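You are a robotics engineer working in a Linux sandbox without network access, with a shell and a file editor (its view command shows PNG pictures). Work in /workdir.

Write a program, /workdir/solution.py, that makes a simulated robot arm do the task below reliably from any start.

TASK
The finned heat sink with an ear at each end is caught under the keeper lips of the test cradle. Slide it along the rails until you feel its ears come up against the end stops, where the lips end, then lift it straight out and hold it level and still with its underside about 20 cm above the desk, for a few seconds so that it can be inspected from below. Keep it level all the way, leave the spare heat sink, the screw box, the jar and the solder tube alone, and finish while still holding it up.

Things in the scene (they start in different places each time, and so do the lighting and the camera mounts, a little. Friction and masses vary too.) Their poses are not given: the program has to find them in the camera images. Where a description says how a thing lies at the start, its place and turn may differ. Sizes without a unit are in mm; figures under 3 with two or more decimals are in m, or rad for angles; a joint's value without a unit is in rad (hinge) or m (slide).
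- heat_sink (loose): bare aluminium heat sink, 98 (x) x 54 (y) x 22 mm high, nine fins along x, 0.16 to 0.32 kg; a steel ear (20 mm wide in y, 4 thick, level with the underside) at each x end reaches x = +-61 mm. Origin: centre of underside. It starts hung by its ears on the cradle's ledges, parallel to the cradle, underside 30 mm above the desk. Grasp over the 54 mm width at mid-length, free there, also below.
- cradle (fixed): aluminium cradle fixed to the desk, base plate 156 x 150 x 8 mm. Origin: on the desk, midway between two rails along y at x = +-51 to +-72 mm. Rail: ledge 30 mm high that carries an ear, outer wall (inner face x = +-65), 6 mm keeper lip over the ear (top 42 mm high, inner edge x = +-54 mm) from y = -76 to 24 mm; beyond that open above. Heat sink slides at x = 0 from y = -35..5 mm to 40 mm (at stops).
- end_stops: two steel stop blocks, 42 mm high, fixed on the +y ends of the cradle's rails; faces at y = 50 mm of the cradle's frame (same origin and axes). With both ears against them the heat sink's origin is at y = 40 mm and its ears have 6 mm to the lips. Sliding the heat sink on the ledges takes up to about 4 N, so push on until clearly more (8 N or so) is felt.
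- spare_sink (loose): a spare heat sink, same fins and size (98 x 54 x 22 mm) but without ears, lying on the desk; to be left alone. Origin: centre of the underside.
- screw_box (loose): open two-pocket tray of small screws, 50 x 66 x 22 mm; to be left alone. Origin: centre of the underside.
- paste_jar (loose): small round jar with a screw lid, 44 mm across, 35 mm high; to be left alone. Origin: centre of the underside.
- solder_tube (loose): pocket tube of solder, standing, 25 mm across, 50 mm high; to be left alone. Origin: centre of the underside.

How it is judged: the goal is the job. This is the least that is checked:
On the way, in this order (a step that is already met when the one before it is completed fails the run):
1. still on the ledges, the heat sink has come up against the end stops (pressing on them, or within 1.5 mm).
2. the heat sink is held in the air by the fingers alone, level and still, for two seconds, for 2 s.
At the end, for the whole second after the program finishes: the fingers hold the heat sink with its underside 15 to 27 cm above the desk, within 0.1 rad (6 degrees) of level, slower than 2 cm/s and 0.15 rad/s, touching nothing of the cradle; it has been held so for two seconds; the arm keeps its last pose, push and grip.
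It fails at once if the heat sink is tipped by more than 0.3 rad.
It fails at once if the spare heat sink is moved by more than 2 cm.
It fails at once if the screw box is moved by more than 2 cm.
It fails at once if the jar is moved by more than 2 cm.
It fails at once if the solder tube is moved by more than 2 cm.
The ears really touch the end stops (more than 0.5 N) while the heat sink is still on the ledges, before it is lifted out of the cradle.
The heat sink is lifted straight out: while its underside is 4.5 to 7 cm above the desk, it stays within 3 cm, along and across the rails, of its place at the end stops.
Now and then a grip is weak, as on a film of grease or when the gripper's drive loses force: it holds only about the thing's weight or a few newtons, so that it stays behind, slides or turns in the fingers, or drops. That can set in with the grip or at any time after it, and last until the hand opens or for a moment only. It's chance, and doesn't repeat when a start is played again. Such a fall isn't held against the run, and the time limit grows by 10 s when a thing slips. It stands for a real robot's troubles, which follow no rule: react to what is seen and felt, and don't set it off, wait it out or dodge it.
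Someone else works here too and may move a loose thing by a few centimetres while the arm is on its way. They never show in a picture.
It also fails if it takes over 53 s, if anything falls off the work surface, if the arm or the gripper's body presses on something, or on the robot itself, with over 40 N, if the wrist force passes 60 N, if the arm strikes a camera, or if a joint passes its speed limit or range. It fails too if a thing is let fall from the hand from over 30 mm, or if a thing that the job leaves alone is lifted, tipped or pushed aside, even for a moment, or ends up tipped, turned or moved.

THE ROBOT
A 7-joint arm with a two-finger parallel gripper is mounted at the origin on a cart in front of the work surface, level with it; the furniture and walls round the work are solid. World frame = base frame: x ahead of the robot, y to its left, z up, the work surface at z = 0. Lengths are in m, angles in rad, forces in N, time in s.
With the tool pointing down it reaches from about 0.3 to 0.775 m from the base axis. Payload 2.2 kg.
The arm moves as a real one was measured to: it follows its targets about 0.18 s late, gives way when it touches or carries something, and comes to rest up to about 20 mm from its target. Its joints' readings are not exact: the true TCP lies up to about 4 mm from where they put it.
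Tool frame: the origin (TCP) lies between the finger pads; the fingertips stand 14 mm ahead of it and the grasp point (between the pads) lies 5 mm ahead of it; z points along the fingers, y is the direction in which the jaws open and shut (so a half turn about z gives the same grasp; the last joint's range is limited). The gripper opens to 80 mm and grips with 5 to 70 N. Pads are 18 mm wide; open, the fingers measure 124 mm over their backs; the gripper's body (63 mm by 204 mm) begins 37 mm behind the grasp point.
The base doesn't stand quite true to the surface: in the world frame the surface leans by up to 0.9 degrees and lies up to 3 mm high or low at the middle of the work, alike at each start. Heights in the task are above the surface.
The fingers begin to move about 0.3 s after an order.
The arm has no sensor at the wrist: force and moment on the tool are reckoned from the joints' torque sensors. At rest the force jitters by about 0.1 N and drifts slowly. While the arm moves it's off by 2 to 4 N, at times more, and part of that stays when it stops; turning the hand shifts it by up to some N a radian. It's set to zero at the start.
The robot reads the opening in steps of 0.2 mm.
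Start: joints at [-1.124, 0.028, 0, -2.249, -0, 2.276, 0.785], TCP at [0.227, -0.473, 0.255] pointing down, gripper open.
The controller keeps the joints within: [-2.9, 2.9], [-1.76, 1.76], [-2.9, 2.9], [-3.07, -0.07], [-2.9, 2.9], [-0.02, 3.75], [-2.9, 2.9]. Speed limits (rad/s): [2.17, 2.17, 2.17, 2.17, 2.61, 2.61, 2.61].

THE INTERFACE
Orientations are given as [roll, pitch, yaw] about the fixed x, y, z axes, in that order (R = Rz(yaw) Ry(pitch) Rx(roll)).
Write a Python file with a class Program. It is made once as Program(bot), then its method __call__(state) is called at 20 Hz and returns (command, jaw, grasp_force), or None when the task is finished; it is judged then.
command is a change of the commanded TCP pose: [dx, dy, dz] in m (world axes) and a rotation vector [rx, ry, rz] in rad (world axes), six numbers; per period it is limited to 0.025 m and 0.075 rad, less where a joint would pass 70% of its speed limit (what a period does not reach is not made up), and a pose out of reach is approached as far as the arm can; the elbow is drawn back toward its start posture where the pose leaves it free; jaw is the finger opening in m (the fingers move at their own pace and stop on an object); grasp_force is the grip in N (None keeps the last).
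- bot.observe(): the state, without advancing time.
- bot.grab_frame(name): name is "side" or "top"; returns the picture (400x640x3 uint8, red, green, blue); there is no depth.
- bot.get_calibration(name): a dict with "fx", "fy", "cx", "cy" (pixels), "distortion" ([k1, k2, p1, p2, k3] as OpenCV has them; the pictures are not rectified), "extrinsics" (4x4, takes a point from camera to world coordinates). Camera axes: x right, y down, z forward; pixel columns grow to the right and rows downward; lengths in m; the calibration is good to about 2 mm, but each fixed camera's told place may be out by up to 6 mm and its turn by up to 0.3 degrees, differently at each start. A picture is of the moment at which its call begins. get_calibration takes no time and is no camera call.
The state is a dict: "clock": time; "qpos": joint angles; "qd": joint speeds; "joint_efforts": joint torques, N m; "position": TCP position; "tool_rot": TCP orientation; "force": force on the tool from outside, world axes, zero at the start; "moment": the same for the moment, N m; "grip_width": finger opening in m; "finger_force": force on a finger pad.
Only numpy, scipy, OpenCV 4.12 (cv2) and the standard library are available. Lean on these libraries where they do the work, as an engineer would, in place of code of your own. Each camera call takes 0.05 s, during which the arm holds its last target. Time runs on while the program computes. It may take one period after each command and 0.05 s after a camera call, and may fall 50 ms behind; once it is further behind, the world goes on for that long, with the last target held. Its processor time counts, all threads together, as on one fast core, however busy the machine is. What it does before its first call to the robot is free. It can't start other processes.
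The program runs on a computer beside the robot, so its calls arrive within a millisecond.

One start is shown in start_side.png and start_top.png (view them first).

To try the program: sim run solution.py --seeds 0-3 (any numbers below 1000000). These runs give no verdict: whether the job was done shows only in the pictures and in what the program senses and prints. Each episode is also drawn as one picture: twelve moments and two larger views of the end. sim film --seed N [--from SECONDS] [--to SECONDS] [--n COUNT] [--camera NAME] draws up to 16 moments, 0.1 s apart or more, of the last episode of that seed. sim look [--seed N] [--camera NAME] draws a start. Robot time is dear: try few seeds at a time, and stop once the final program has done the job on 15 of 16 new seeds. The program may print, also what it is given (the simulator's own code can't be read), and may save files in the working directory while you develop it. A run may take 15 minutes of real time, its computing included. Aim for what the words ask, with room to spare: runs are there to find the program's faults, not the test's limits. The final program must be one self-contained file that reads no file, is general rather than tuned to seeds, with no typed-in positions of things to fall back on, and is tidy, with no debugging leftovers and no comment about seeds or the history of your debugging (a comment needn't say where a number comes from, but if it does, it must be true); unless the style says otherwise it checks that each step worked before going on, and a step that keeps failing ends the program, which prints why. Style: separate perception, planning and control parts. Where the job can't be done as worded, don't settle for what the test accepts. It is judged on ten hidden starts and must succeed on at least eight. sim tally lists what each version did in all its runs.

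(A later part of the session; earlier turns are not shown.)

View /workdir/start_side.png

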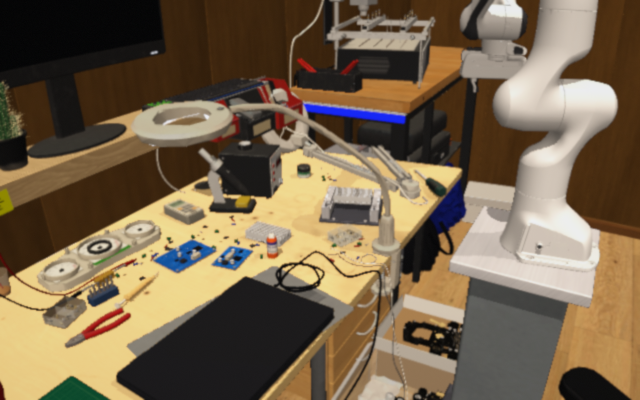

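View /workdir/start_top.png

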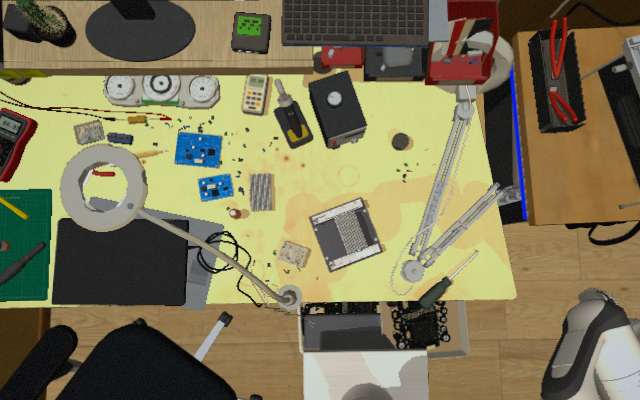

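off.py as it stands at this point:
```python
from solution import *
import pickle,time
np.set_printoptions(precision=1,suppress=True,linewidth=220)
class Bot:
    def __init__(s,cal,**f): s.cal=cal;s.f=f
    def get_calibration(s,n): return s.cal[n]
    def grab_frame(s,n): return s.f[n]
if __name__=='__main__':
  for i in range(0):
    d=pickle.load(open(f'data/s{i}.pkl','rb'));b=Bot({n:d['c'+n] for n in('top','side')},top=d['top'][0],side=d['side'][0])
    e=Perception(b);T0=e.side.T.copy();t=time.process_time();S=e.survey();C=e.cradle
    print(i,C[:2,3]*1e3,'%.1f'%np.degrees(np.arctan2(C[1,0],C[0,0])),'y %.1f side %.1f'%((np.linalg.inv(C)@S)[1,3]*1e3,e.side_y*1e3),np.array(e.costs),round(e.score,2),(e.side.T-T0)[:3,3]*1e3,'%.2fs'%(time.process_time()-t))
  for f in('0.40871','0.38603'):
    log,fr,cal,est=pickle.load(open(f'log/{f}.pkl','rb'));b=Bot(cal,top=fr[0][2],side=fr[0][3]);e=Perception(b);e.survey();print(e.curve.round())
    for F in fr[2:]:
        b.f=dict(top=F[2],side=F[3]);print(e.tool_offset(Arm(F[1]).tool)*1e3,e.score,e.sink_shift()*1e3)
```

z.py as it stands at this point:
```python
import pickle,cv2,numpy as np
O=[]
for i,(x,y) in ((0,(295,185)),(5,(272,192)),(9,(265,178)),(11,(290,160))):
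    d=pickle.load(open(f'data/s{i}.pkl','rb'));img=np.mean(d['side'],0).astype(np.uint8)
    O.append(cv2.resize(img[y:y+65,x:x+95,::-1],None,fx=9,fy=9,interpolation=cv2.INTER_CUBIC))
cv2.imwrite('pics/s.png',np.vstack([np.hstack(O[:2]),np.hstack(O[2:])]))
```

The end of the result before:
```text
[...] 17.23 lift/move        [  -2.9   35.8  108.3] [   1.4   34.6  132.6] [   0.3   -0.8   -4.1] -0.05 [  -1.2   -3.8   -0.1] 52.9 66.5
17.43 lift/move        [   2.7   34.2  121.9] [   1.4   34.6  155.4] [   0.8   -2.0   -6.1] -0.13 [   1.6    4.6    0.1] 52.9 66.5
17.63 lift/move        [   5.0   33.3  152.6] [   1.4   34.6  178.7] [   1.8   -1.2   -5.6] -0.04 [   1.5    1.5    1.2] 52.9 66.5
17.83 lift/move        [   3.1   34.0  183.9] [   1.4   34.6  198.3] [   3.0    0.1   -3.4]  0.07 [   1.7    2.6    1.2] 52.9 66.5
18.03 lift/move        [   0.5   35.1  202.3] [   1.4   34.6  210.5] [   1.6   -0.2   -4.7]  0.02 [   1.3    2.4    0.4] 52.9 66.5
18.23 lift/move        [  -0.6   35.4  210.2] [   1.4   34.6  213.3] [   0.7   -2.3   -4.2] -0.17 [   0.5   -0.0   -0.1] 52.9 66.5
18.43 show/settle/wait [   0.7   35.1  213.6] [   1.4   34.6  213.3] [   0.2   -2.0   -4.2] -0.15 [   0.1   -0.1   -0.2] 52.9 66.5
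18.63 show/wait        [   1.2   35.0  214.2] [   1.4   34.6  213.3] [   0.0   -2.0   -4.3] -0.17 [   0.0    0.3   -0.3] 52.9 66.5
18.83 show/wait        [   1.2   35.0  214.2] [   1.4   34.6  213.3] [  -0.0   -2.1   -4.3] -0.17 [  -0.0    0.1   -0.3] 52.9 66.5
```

```bash
cd /workdir; cat > g.py <<'E'
from off import *
O=[]
d=pickle.load(open('data/s3.pkl','rb'))
a=cv2.resize(np.mean(d['top'],0)[130:330,40:340,::-1].astype(np.uint8),None,fx=4,fy=4,interpolation=cv2.INTER_CUBIC)
b=cv2.resize(np.mean(d['side'],0)[70:270,120:420,::-1].astype(np.uint8),None,fx=4,fy=4,interpolation=cv2.INTER_CUBIC)
cv2.imwrite('pics/t.png',np.vstack([a,b]))
np.set_printoptions(precision=2)
for k in('0.40871','0.40850','0.38603'):
    L=pickle.load(open(f'log/{k}.pkl','rb'))['log']
    for l in L[40::45]: print(round(l['clock']),l['qpos'],l['position'])
E
python3 g.py; for s in $(seq 100 135); do sim look --seed $s --camera top; done | awk '{print $2}' > looks.txt; wc -l looks.txt
```

View /workdir/pics/t.png

```text
3 [-0.43 -0.26  0.52 -2.69  0.16  2.49  1.3 ] [0.4  0.02 0.21]
5 [-0.05  0.23  0.25 -2.53 -0.16  2.75  1.55] [0.45 0.1  0.09]
7 [ 0.11  0.38  0.1  -2.49 -0.13  2.87  1.53] [0.45 0.1  0.04]
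10 [ 0.18  0.38  0.05 -2.48 -0.07  2.87  1.5 ] [0.46 0.11 0.05]
12 [ 0.26  0.42  0.02 -2.4  -0.04  2.82  1.53] [0.47 0.14 0.04]
14 [ 0.27  0.41  0.02 -2.41 -0.02  2.83  1.52] [0.47 0.14 0.05]
16 [ 0.27  0.23  0.02 -2.45 -0.01  2.68  1.51] [0.46 0.14 0.11]
19 [ 0.27 -0.01  0.02 -2.41 -0.    2.4   1.5 ] [0.47 0.14 0.22]
3 [-0.42 -0.07  0.43 -2.49  0.02  2.44  0.64] [0.47 0.   0.21]
5 [-0.02  0.4   0.2  -2.21 -0.16  2.6   0.55] [0.54 0.1  0.1 ]
7 [ 0.1   0.54  0.08 -2.17 -0.1   2.7   0.5 ] [0.55 0.1  0.04]
10 [ 0.15  0.54  0.04 -2.17 -0.05  2.71  0.48] [0.55 0.11 0.04]
12 [ 0.24  0.52  0.02 -2.22 -0.03  2.73  0.54] [0.53 0.14 0.04]
14 [ 0.26  0.51  0.01 -2.23 -0.02  2.74  0.56] [0.52 0.15 0.04]
16 [ 0.26  0.4   0.01 -2.24 -0.01  2.64  0.54] [0.52 0.15 0.09]
19 [ 0.26  0.14  0.02 -2.23 -0.    2.36  0.53] [0.52 0.15 0.21]
21 [ 0.26  0.14  0.02 -2.23 -0.    2.36  0.53] [0.52 0.15 0.21]
3 [-0.47  0.2   0.39 -2.25 -0.13  2.44  1.43] [ 0.54 -0.04  0.18]
5 [-0.19  0.5   0.16 -2.11 -0.15  2.6   1.42] [ 0.58 -0.01  0.08]
7 [-0.1   0.59  0.07 -2.07 -0.08  2.65  1.38] [ 0.58 -0.01  0.04]
10 [-0.04  0.6   0.03 -2.04 -0.04  2.65  1.36] [ 0.59 -0.    0.04]
12 [ 0.01  0.62  0.01 -1.99 -0.02  2.61  1.4 ] [0.6  0.01 0.04]
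14 [ 0.01  0.6   0.01 -2.   -0.01  2.61  1.38] [0.6  0.01 0.05]
16 [ 0.01  0.39  0.01 -2.01 -0.01  2.41  1.38] [0.6  0.01 0.16]
19 [ 0.01  0.3   0.01 -1.99 -0.    2.29  1.38] [0.6  0.01 0.21]
36 looks.txt
```

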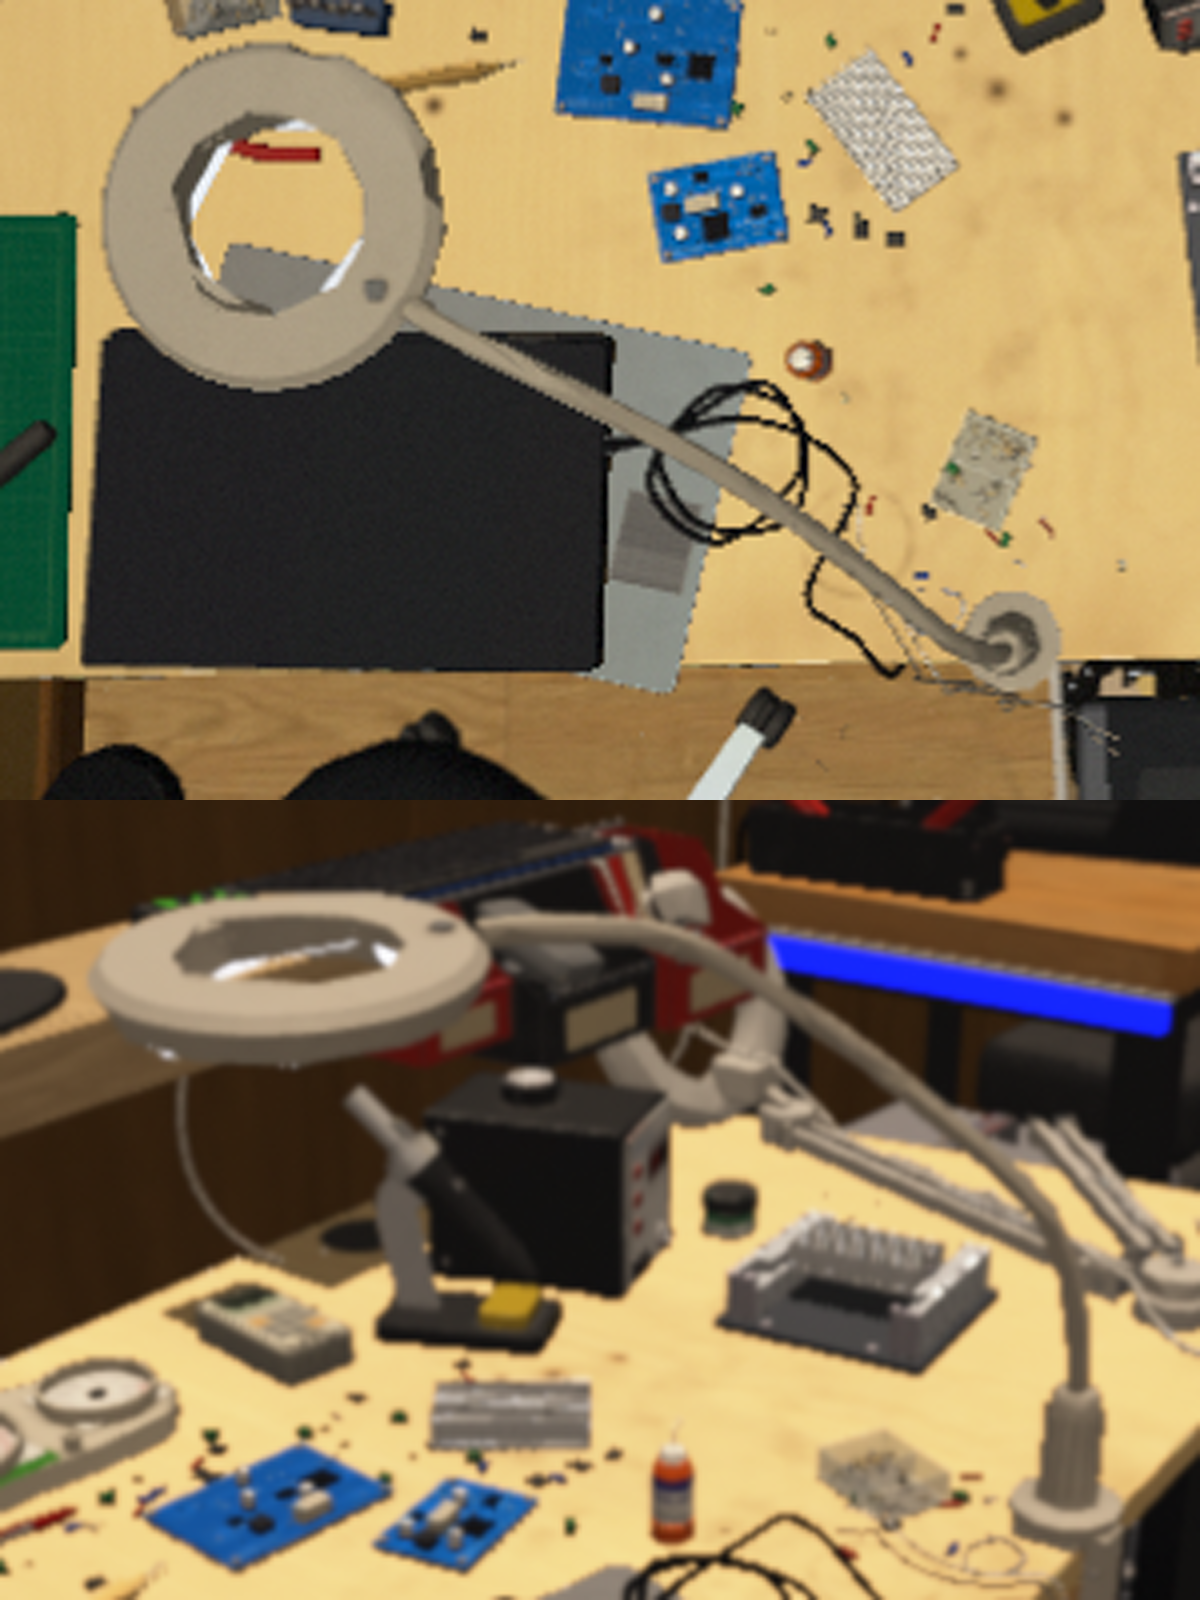

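```bash
cd /workdir; cat > g.py <<'E'
from off import *
from scipy.optimize import least_squares
def cams(i):
    d=pickle.load(open(f'data/s{i}.pkl','rb'));b=Bot({n:d['c'+n] for n in('top','side')});return d,Camera(b,'top',1),Camera(b,'side',1)
d,ct,cs=cams(3)
tp=(np.array([(1003,655),(965,648),(920,618),(835,545),(745,485),(660,440),(560,385),(480,343),(410,310)])+.5)/4-.5+[40,130]
sp=(np.array([(1075,1390),(1075,1310),(1050,1220),(985,1155),(900,1085),(800,1015),(690,950),(620,928),(550,926),(485,932)])-[0,800]+.5)/4-.5+[120,70]
from scipy.interpolate import interp1d
tc=interp1d(np.arange(len(tp)),tp,axis=0)(np.linspace(0,len(tp)-1,400))
P=[]
for s in sp:
    r=cs.rays(s[None].astype(float))[:,0];pts=cs.T[:3,3]+np.linspace(.5,1.4,900)[:,None]*r
    D=np.linalg.norm(ct.project(pts)[:,None]-tc[None],axis=2).min(1);P.append(pts[D.argmin()]);print(P[-1]*1e3,D.min().round(1))
P=np.array(P)
# station top corners
for s in[(425,1110),(622,1138),(668,1092),(480,1072)]:
    s=(np.array(s)-[0,800]+.5)/4-.5+[120,70]
    print('st',[ (cs.T[:3,3]+(z-cs.T[2,3])/r[2]*r)*1e3 for r in[cs.rays(s[None])[:,0]] for z in(.1,.12)])
for s in[(425,1275),(622,1297),(670,1245)]:
    s=(np.array(s)-[0,800]+.5)/4-.5+[120,70];r=cs.rays(s[None])[:,0];print('foot',(cs.T[:3,3]-cs.T[2,3]/r[2]*r)*1e3)
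O=[]
for i in(0,5,8,11):
    d,ct,cs=cams(i);row=[]
    for c,n in((ct,'top'),(cs,'side')):
        im=d[n][0][...,::-1].copy()
        for p in c.project(P): cv2.circle(im,tuple(p.round().astype(int)),2,(0,0,255),-1)
        row.append(im[60:330,60:460])
    O.append(np.hstack(row))
cv2.imwrite('pics/t.png',np.vstack([np.hstack(O[:2]),np.hstack(O[2:])]))
# spread of the cradle
d,ct,cs=cams(3);ref=cv2.cvtColor(d['top'][0],cv2.COLOR_RGB2GRAY);sift=cv2.SIFT_create();k0,d0=sift.detectAndCompute(ref,None)
e=Perception(Bot({n:d['c'+n] for n in('top','side')}));out=[]
for f in open('looks.txt').read().split():
    im=cv2.imread(f)[...,::-1];k,dd=sift.detectAndCompute(cv2.cvtColor(im,cv2.COLOR_RGB2GRAY),None)
    m=cv2.BFMatcher(crossCheck=True).match(dd,d0);H=cv2.findHomography(np.float32([k[x.queryIdx].pt for x in m]),np.float32([k0[x.trainIdx].pt for x in m]),cv2.RANSAC,2)[0]
    x,y,a=e._spot_cradle(cv2.warpPerspective(np.ascontiguousarray(im),H,(640,400)).astype(np.float32));out.append((x-.01*np.sin(a),y+.01*np.cos(a),a));print(100+len(out)-1,np.array(out[-1])*[1e3,1e3,57.3],round(e.score,2))
np.save('spread.npy',out)
E
python3 g.py
```

View /workdir/pics/t.png

```text
[289.2 196.8  96.7] 0.1
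[294.2 195.9 143.8] 0.1
[307.4 210.5 198.3] 0.1
[335.3 238.4 237.1] 0.0
[369.7 272.3 277.2] 0.2
[403.5 317.1 318. ] 0.1
[435.7 366.5 355.2] 0.1
[453.8 397.6 368.9] 0.2
[471.  428.  372.9] 0.2
[485.7 456.2 373.3] 1.4
st [array([895.9,  48.8, 100. ]), array([855.1,  93.7, 120. ])]
st [array([736.8,  12. , 100. ]), array([702.6,  58.4, 120. ])]
st [array([773.2, -98.4, 100. ]), array([737.5, -47.4, 120. ])]
st [array([925. , -50.6, 100. ]), array([883. ,  -1.5, 120. ])]
foot [842.  115.8   0. ]
foot [699.7  62.9   0. ]
foot [729.  -39.4   0. ]
100 [537.  -11.3 -30. ] 0.85
101 [567.1  54.    5. ] 0.84
102 [502.6  73.7 -15. ] 0.87
103 [451.8  25.1  25. ] 0.84
104 [536.2  41.1 -25. ] 0.85
105 [456.  46.   0.] 0.81
106 [496. -14.   0.] 0.79
107 [565.4 -22.3  15. ] 0.77
108 [533.7  49.8 -10. ] 0.84
109 [522.3 181.8  10. ] 0.79
110 [468. 146.   0.] 0.84
111 [418.3  89.8  10. ] 0.79
112 [535.1 -10.    5. ] 0.88
113 [516.6  65.4  20. ] 0.84
114 [453.4  93.7  15. ] 0.86
115 [468.6 125.4  20. ] 0.8
116 [555.  156.7  30. ] 0.82
117 [517.7  81.8 -10. ] 0.82
118 [454.3  65.8  10. ] 0.88
119 [528.6 125.4  20. ] 0.82
120 [474.3  29.8  10. ] 0.88
121 [503.1  42.    5. ] 0.88
122 [531.4  -2.6 -20. ] 0.84
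123 [447.4  29.4 -20. ] 0.88
124 [561.4  73.7  15. ] 0.8
125 [519.4 -30.6 -20. ] 0.81
126 [550.3  52.2  35. ] 0.84
127 [499.   96.7  30. ] 0.86
128 [516.9 162.   -5. ] 0.87
129 [439.8   9.1  25. ] 0.87
130 [548.9 -22.   -5. ] 0.84
131 [460. 142.   0.] 0.85
132 [487.8   5.1  25. ] 0.86
133 [475.1 126.    5. ] 0.84
134 [624.6 -42.6  20. ] 0.69
135 [490.3  20.2  35. ] 0.85
```

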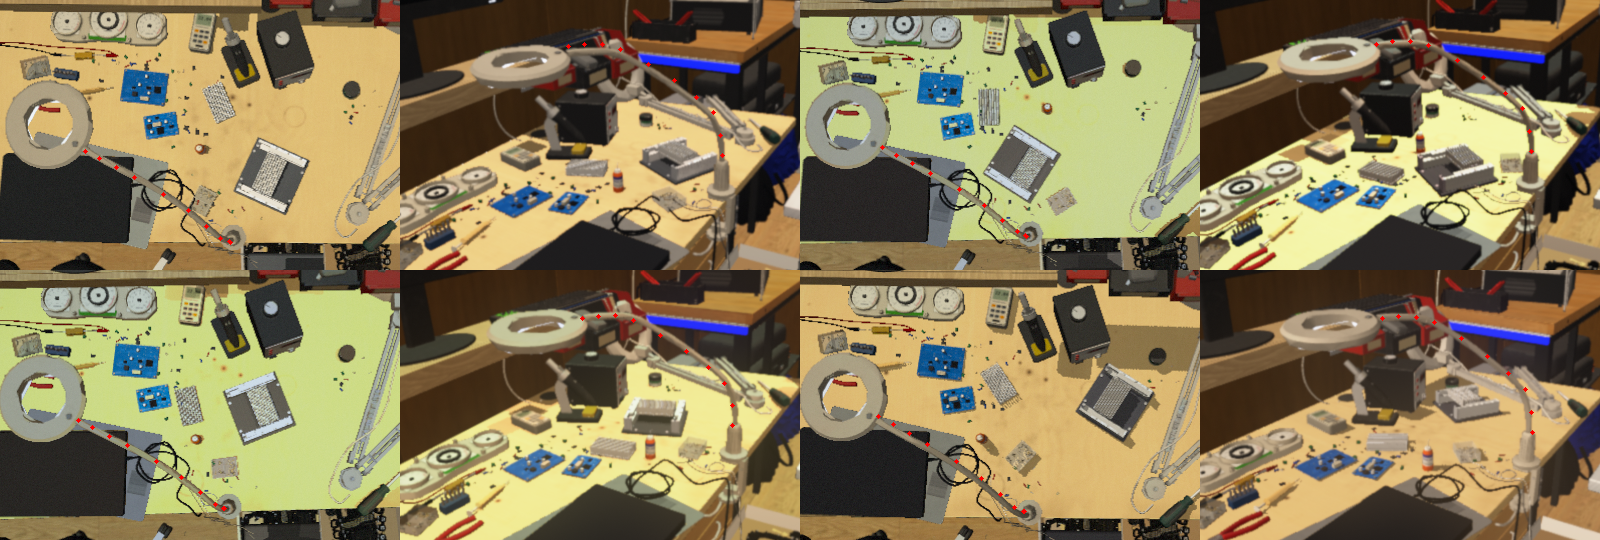

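```bash
cd /workdir; cat > cl.py <<'E'
from off import *
from scipy.optimize import least_squares
DH=[(0,.333,0),(0,0,-1),(0,.316,1),(.0825,0,1),(-.0825,.384,-1),(0,0,1),(.088,0,1)]
def fk(q):
    T=np.eye(4);F=[]
    for (a,d,al),t in zip(DH,q):
        T=T@pose((a,0,0),(al*np.pi/2,0,0))@pose((0,0,d),(0,0,t));F.append(T)
    return F+[T@pose((0,0,.2054),(0,0,-np.pi/4))]
def ik(T,q3=0.):
    f=lambda x:np.insert(x,2,q3)
    def r(x):
        A=fk(f(x))[-1];return np.r_[A[:3,3]-T[:3,3],.3*turn_between(T,A)]
    return f(least_squares(r,[0.2,.4,-2.3,0,2.7,.8]).x)
G=np.array([(289,197,0),(289,197,97),(294,196,144),(307,210,198),(335,238,237),(370,272,277),(404,317,318),(436,366,355),(471,428,373)])*MM
Gd=np.vstack([np.linspace(a,b,8) for a,b in zip(G,G[1:])])
CAPS=[(4,(0,0,0),(0,.08,0),.052),(4,(0,.085,0),(0,.06,-.14),.042),(4,(0,.04,-.16),(0,0,-.26),.058),(5,(0,0,0),(.088,0,0),.05),(7,(0,0,-.11),(0,0,-.25),.047),(7,(0,-.078,-.055),(0,.078,-.055),.028),(7,(0,-.078,-.08),(0,.078,-.08),.028)]
def sph(q):
    F=fk(q);return [(apply(F[k],np.linspace(a,b,7)),r) for k,a,b,r in CAPS]
def clr(q): return np.array([np.linalg.norm(p[:,None]-Gd,axis=2).min()-r-.009 for p,r in sph(q)])
if __name__=='__main__':
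    d=pickle.load(open('log/0.40871.pkl','rb'));b=Bot(d['cal']);row=[]
    for n,tag,st,im in d['fr'][2:4]:
        c=Camera(b,n,1);im=cv2.resize(im[...,::-1],None,fx=2,fy=2)
        for p,r in sph(st['qpos']):
            for x in p[::3]: cv2.circle(im,tuple((2*c.project(x)).astype(int)),int(2*r*c.K[0,0]/apply(np.linalg.inv(c.T),x)[2]),(0,0,255),1)
        row.append(im[:,400:1000])
    cv2.imwrite('pics/t.png',np.hstack(row))
    print('seed0 min',np.min([clr(l['qpos']) for l in d['log'][::4]],0)*1e3)
    C=pose((.478,.222,0),(0,0,-.581))
    for z in(.1,.08,.07):print('seed5',z,clr(ik(grasp_pose(C@pose((0,-.036,z-.016))),.2))*1e3)
    for x,y,a in [(.478,.222,-.581),(.439,.14,-.49),(.4545,.105,-.42)]+list(np.load('spread.npy')):
        C=pose((x,y,0),(0,0,a));o=[]
        for lean in(0,.15,.3,.45):
            qs=[ik(grasp_pose(C@pose((0,.04,z)))@pose((0,0,.005),(0,-lean,0))@pose((0,0,-.005))) for z in(.03,.08,.14,.2)]
            o.append(np.min([clr(q) for q in qs])*1e3)
            if o[0]>50:break
        if o[0]<50:print(np.array([x*1e3,y*1e3,a*57.3]),np.array(o),qs[0].round(2),fk(qs[0])[-1][:3,2].round(2))
E
python3 cl.py
```

View /workdir/pics/t.png

```text
seed0 min [ -5.7  -0.5 120.4  71.8 104.2 103.7 101.6]
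seed5 0.1 [ -1.7   6.2 153.7  56.3  63.2 101.7 100.3]
seed5 0.08 [-13.9  -6.5 139.3  51.7  63.3 103.1 101.4]
seed5 0.07 [-19.5 -12.4 132.3  49.9  63.2 104.  102. ]
[478.  222.  -33.3] [-52.7 -30.9   2.1  35.5] [ 0.4  0.6  0.  -1.9  0.5  2.2  1.4] [-0.4  0.2 -0.9]
[439.  140.  -28.1] [-34.2 -15.6  15.4  51.2] [ 0.3  0.5  0.  -2.1  0.4  2.3  1.2] [-0.4  0.2 -0.9]
[454.5 105.  -24.1] [-5.7 16.4 46.7 80.3] [ 0.2  0.5  0.  -2.1  0.3  2.2  1.2] [-0.4  0.2 -0.9]
[502.6  73.7 -15. ] [ 39.   63.9  93.  124.2] [ 0.2  0.6  0.  -1.9  0.2  2.1  1.1] [-0.4  0.1 -0.9]
[451.8  25.1  25. ] [40.5 47.  51.6 58.1] [ 0.2  0.5  0.  -2.3 -0.1  2.3  0.6] [-0.4 -0.2 -0.9]
[456.  46.   0.] [28.5 43.5 63.1 85.4] [ 0.2  0.5  0.  -2.2  0.1  2.2  0.9] [-0.4  0.  -0.9]
[522.3 181.8  10. ] [-24.7  -6.3  14.9  32.9] [ 0.4  0.7  0.  -1.8  0.1  2.   0.9] [-0.4 -0.1 -0.9]
[468. 146.   0.] [-37.8 -19.8   5.7  34. ] [ 0.3  0.6  0.  -2.   0.2  2.2  1. ] [-0.4  0.  -0.9]
[418.3  89.8  10. ] [-2.5 -5.8  0.2 13.6] [ 0.3  0.4  0.  -2.3  0.1  2.3  0.8] [-0.4 -0.1 -0.9]
[516.6  65.4  20. ] [39.1 52.7 67.1 83.8] [ 0.2  0.6  0.  -2.  -0.1  2.1  0.7] [-0.4 -0.1 -0.9]
[453.4  93.7  15. ] [-7.5 -0.7 11.  27.3] [ 0.3  0.5  0.  -2.2  0.   2.2  0.8] [-0.4 -0.1 -0.9]
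[468.6 125.4  20. ] [-26.8 -18.5  -5.4  14. ] [ 0.3  0.5  0.  -2.1 -0.   2.2  0.8] [-0.4 -0.1 -0.9]
[555.  156.7  30. ] [ 6.2 18.4 30.2 38.5] [ 0.4  0.7  0.  -1.7 -0.1  2.   0.7] [-0.4 -0.2 -0.9]
[517.7  81.8 -10. ] [ 41.   65.2  94.  120.8] [ 0.2  0.7  0.  -1.9  0.2  2.1  1. ] [-0.4  0.1 -0.9]
[454.3  65.8  10. ] [12.2 22.3 36.6 54.2] [ 0.2  0.5  0.  -2.2  0.   2.2  0.8] [-0.4 -0.1 -0.9]
[528.6 125.4  20. ] [ 8.  23.4 41.2 55.2] [ 0.3  0.7  0.  -1.9 -0.   2.1  0.8] [-0.4 -0.1 -0.9]
[474.3  29.8  10. ] [45.  58.9 74.8 92.5] [ 0.1  0.5  0.  -2.1 -0.   2.2  0.8] [-0.4 -0.1 -0.9]
[447.4  29.4 -20. ] [ 44.2  65.5  93.4 123.3] [ 0.1  0.5  0.  -2.2  0.2  2.2  1. ] [-0.4  0.1 -0.9]
[499.   96.7  30. ] [ 5.6 14.6 24.1 37. ] [ 0.3  0.6  0.  -2.  -0.1  2.2  0.7] [-0.4 -0.2 -0.9]
[516.9 162.   -5. ] [-9.4 13.6 39.1 63.1] [ 0.3  0.7  0.  -1.8  0.2  2.1  1.1] [-0.4  0.  -0.9]
[439.8   9.1  25. ] [49.4 55.7 58.7 63.1] [ 0.1  0.4  0.  -2.3 -0.2  2.3  0.6] [-0.4 -0.2 -0.9]
[460. 142.   0.] [-38.5 -23.2   1.1  30.2] [ 0.3  0.6  0.  -2.1  0.2  2.2  1. ] [-0.4  0.  -0.9]
[475.1 126.    5. ] [-22.1  -5.7  16.3  43.4] [ 0.3  0.6  0.  -2.   0.1  2.1  0.9] [-0.4 -0.  -0.9]
```

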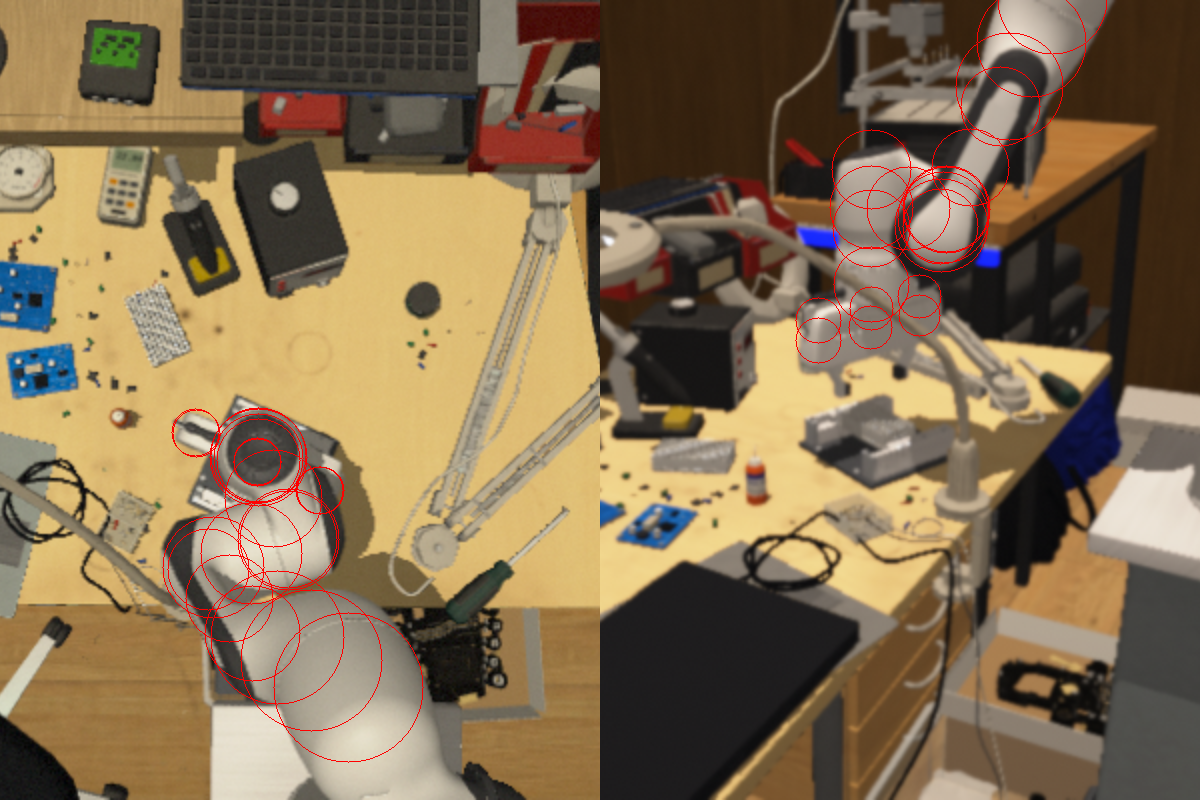

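```bash
cd /workdir; cat > ih.py <<'E'
from off import *
import sys
rows=[]
for k in sys.argv[1:]:
    d=pickle.load(open(f'log/{k}.pkl','rb'));fr=d['fr'];b=Bot(d['cal'],top=fr[0][3],side=fr[1][3]);e=Perception(b);S=e.survey()
    g=[l for l in d['log'] if l['tag']=='slide'][0]['tool'];g=moved(g,d['offset']);inh=np.linalg.inv(g)@S;inh[1,3]=0
    row=[]
    for n,tag,st,im in [f for f in fr[4:] if f[0]=='side'][:3]:
        tool=moved(Arm(st).tool,d['offset']);S1=tool@inh;im=im.astype(np.float32)
        t=time.process_time()
        v=View(e.side,im,corners(S1,[box((-70,70),(-35,35),(-25,35),0)]),[(e.cradle,CRADLE),(tool,HAND)],e.empty[e.side])
        v=View(e.side,im,corners(S1,[box((-70,70),(-35,35),(-25,35),0)]),[(tool,HAND)],e.empty[e.side])
        sc=lambda p:[(S1@pose((p[0],0,p[1]),(0,p[2],0)),SINK)]
        v.keep_near(sink_share(v.cover(sc([0,0,0]))),5)
        o=[fit([v],sc,p0,[.002,.002,.04],8)*1e3 for p0 in([0,0,0],[0,-.004,.1],[0,.0,-.1])]
        print(k,tag,*o,round(time.process_time()-t,2),[round(misfit([v],sc([0,0,a]))) for a in(-.3,-.2,-.1,0,.1,.2,.3)],[round(misfit([v],sc([0,a,0]))) for a in(-.02,-.01,-.005,0,.005)])
        c=v.cover(sc(o[0]/1e3));m=v.paint(c,v.explain(c)[1])
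        row+=[cv2.resize(x.reshape(*v.shape,3)[...,::-1].clip(0,255).astype(np.uint8),(400,330),interpolation=cv2.INTER_CUBIC) for x in(v.pixels,m)]
    rows.append(np.hstack(row[:4]))
cv2.imwrite('pics/t.png',np.vstack(rows))
E
OMP_NUM_THREADS=1 python3 ih.py 0.40871 0.40850 0.38603
```

View /workdir/pics/t.png

```text
0.40871 lift/wait [  1.4  -7.7 -43.8] [  1.2  -7.2 -23.1] [  1.1  -8.5 -77.8] 0.28 [858, 862, 899, 924, 925, 1048, 1275] [963, 769, 779, 924, 1031]
0.40871 show/wait [ 2.2 -6.  34.2] [ 7.5 -5.9 45.7] [ 0.7 -5.7 35.9] 0.22 [597, 554, 502, 508, 505, 573, 664] [677, 515, 455, 508, 573]
0.40871 show/wait [ 0.9 -6.2 41.7] [ 0.8 -6.1 39.5] [ 0.8 -6.1 41.6] 0.21 [601, 559, 509, 520, 516, 580, 669] [675, 506, 461, 520, 582]
0.40850 lift/wait [-0.6 -5.8  5.3] [-0.5 -5.8  3.9] [-0.7 -5.8  4.3] 0.14 [727, 642, 595, 604, 584, 635, 744] [638, 440, 309, 604, 847]
0.40850 show/wait [ -0.2  -7.6 -10.5] [  0.2  -7.4 -13.8] [ -0.   -7.6 -10. ] 0.19 [489, 422, 431, 447, 456, 480, 564] [497, 269, 257, 447, 618]
0.40850 show/wait [  0.2  -7.4 -13.9] [  0.2  -7.5 -15.4] [  0.2  -7.4 -14. ] 0.12 [489, 416, 426, 448, 451, 475, 559] [501, 265, 257, 448, 618]
0.38603 lift/wait [  2.6 -12.8 140.2] [  2.5 -12.8 140.9] [   8.1    9.4 -399.1] 0.22 [517, 520, 492, 535, 567, 590, 592] [461, 499, 481, 535, 585]
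0.38603 show/wait [ 2.9 -3.2 16.7] [ 3.  -2.9 10. ] [ 3.2 -3.  11.7] 0.18 [549, 492, 427, 396, 478, 536, 586] [541, 480, 402, 396, 513]
0.38603 show/wait [ 3.6 -3.1 12. ] [ 3.  -3.1 15.2] [ 3.4 -3.  12.7] 0.19 [551, 493, 427, 398, 479, 538, 588] [542, 481, 403, 398, 516]
```

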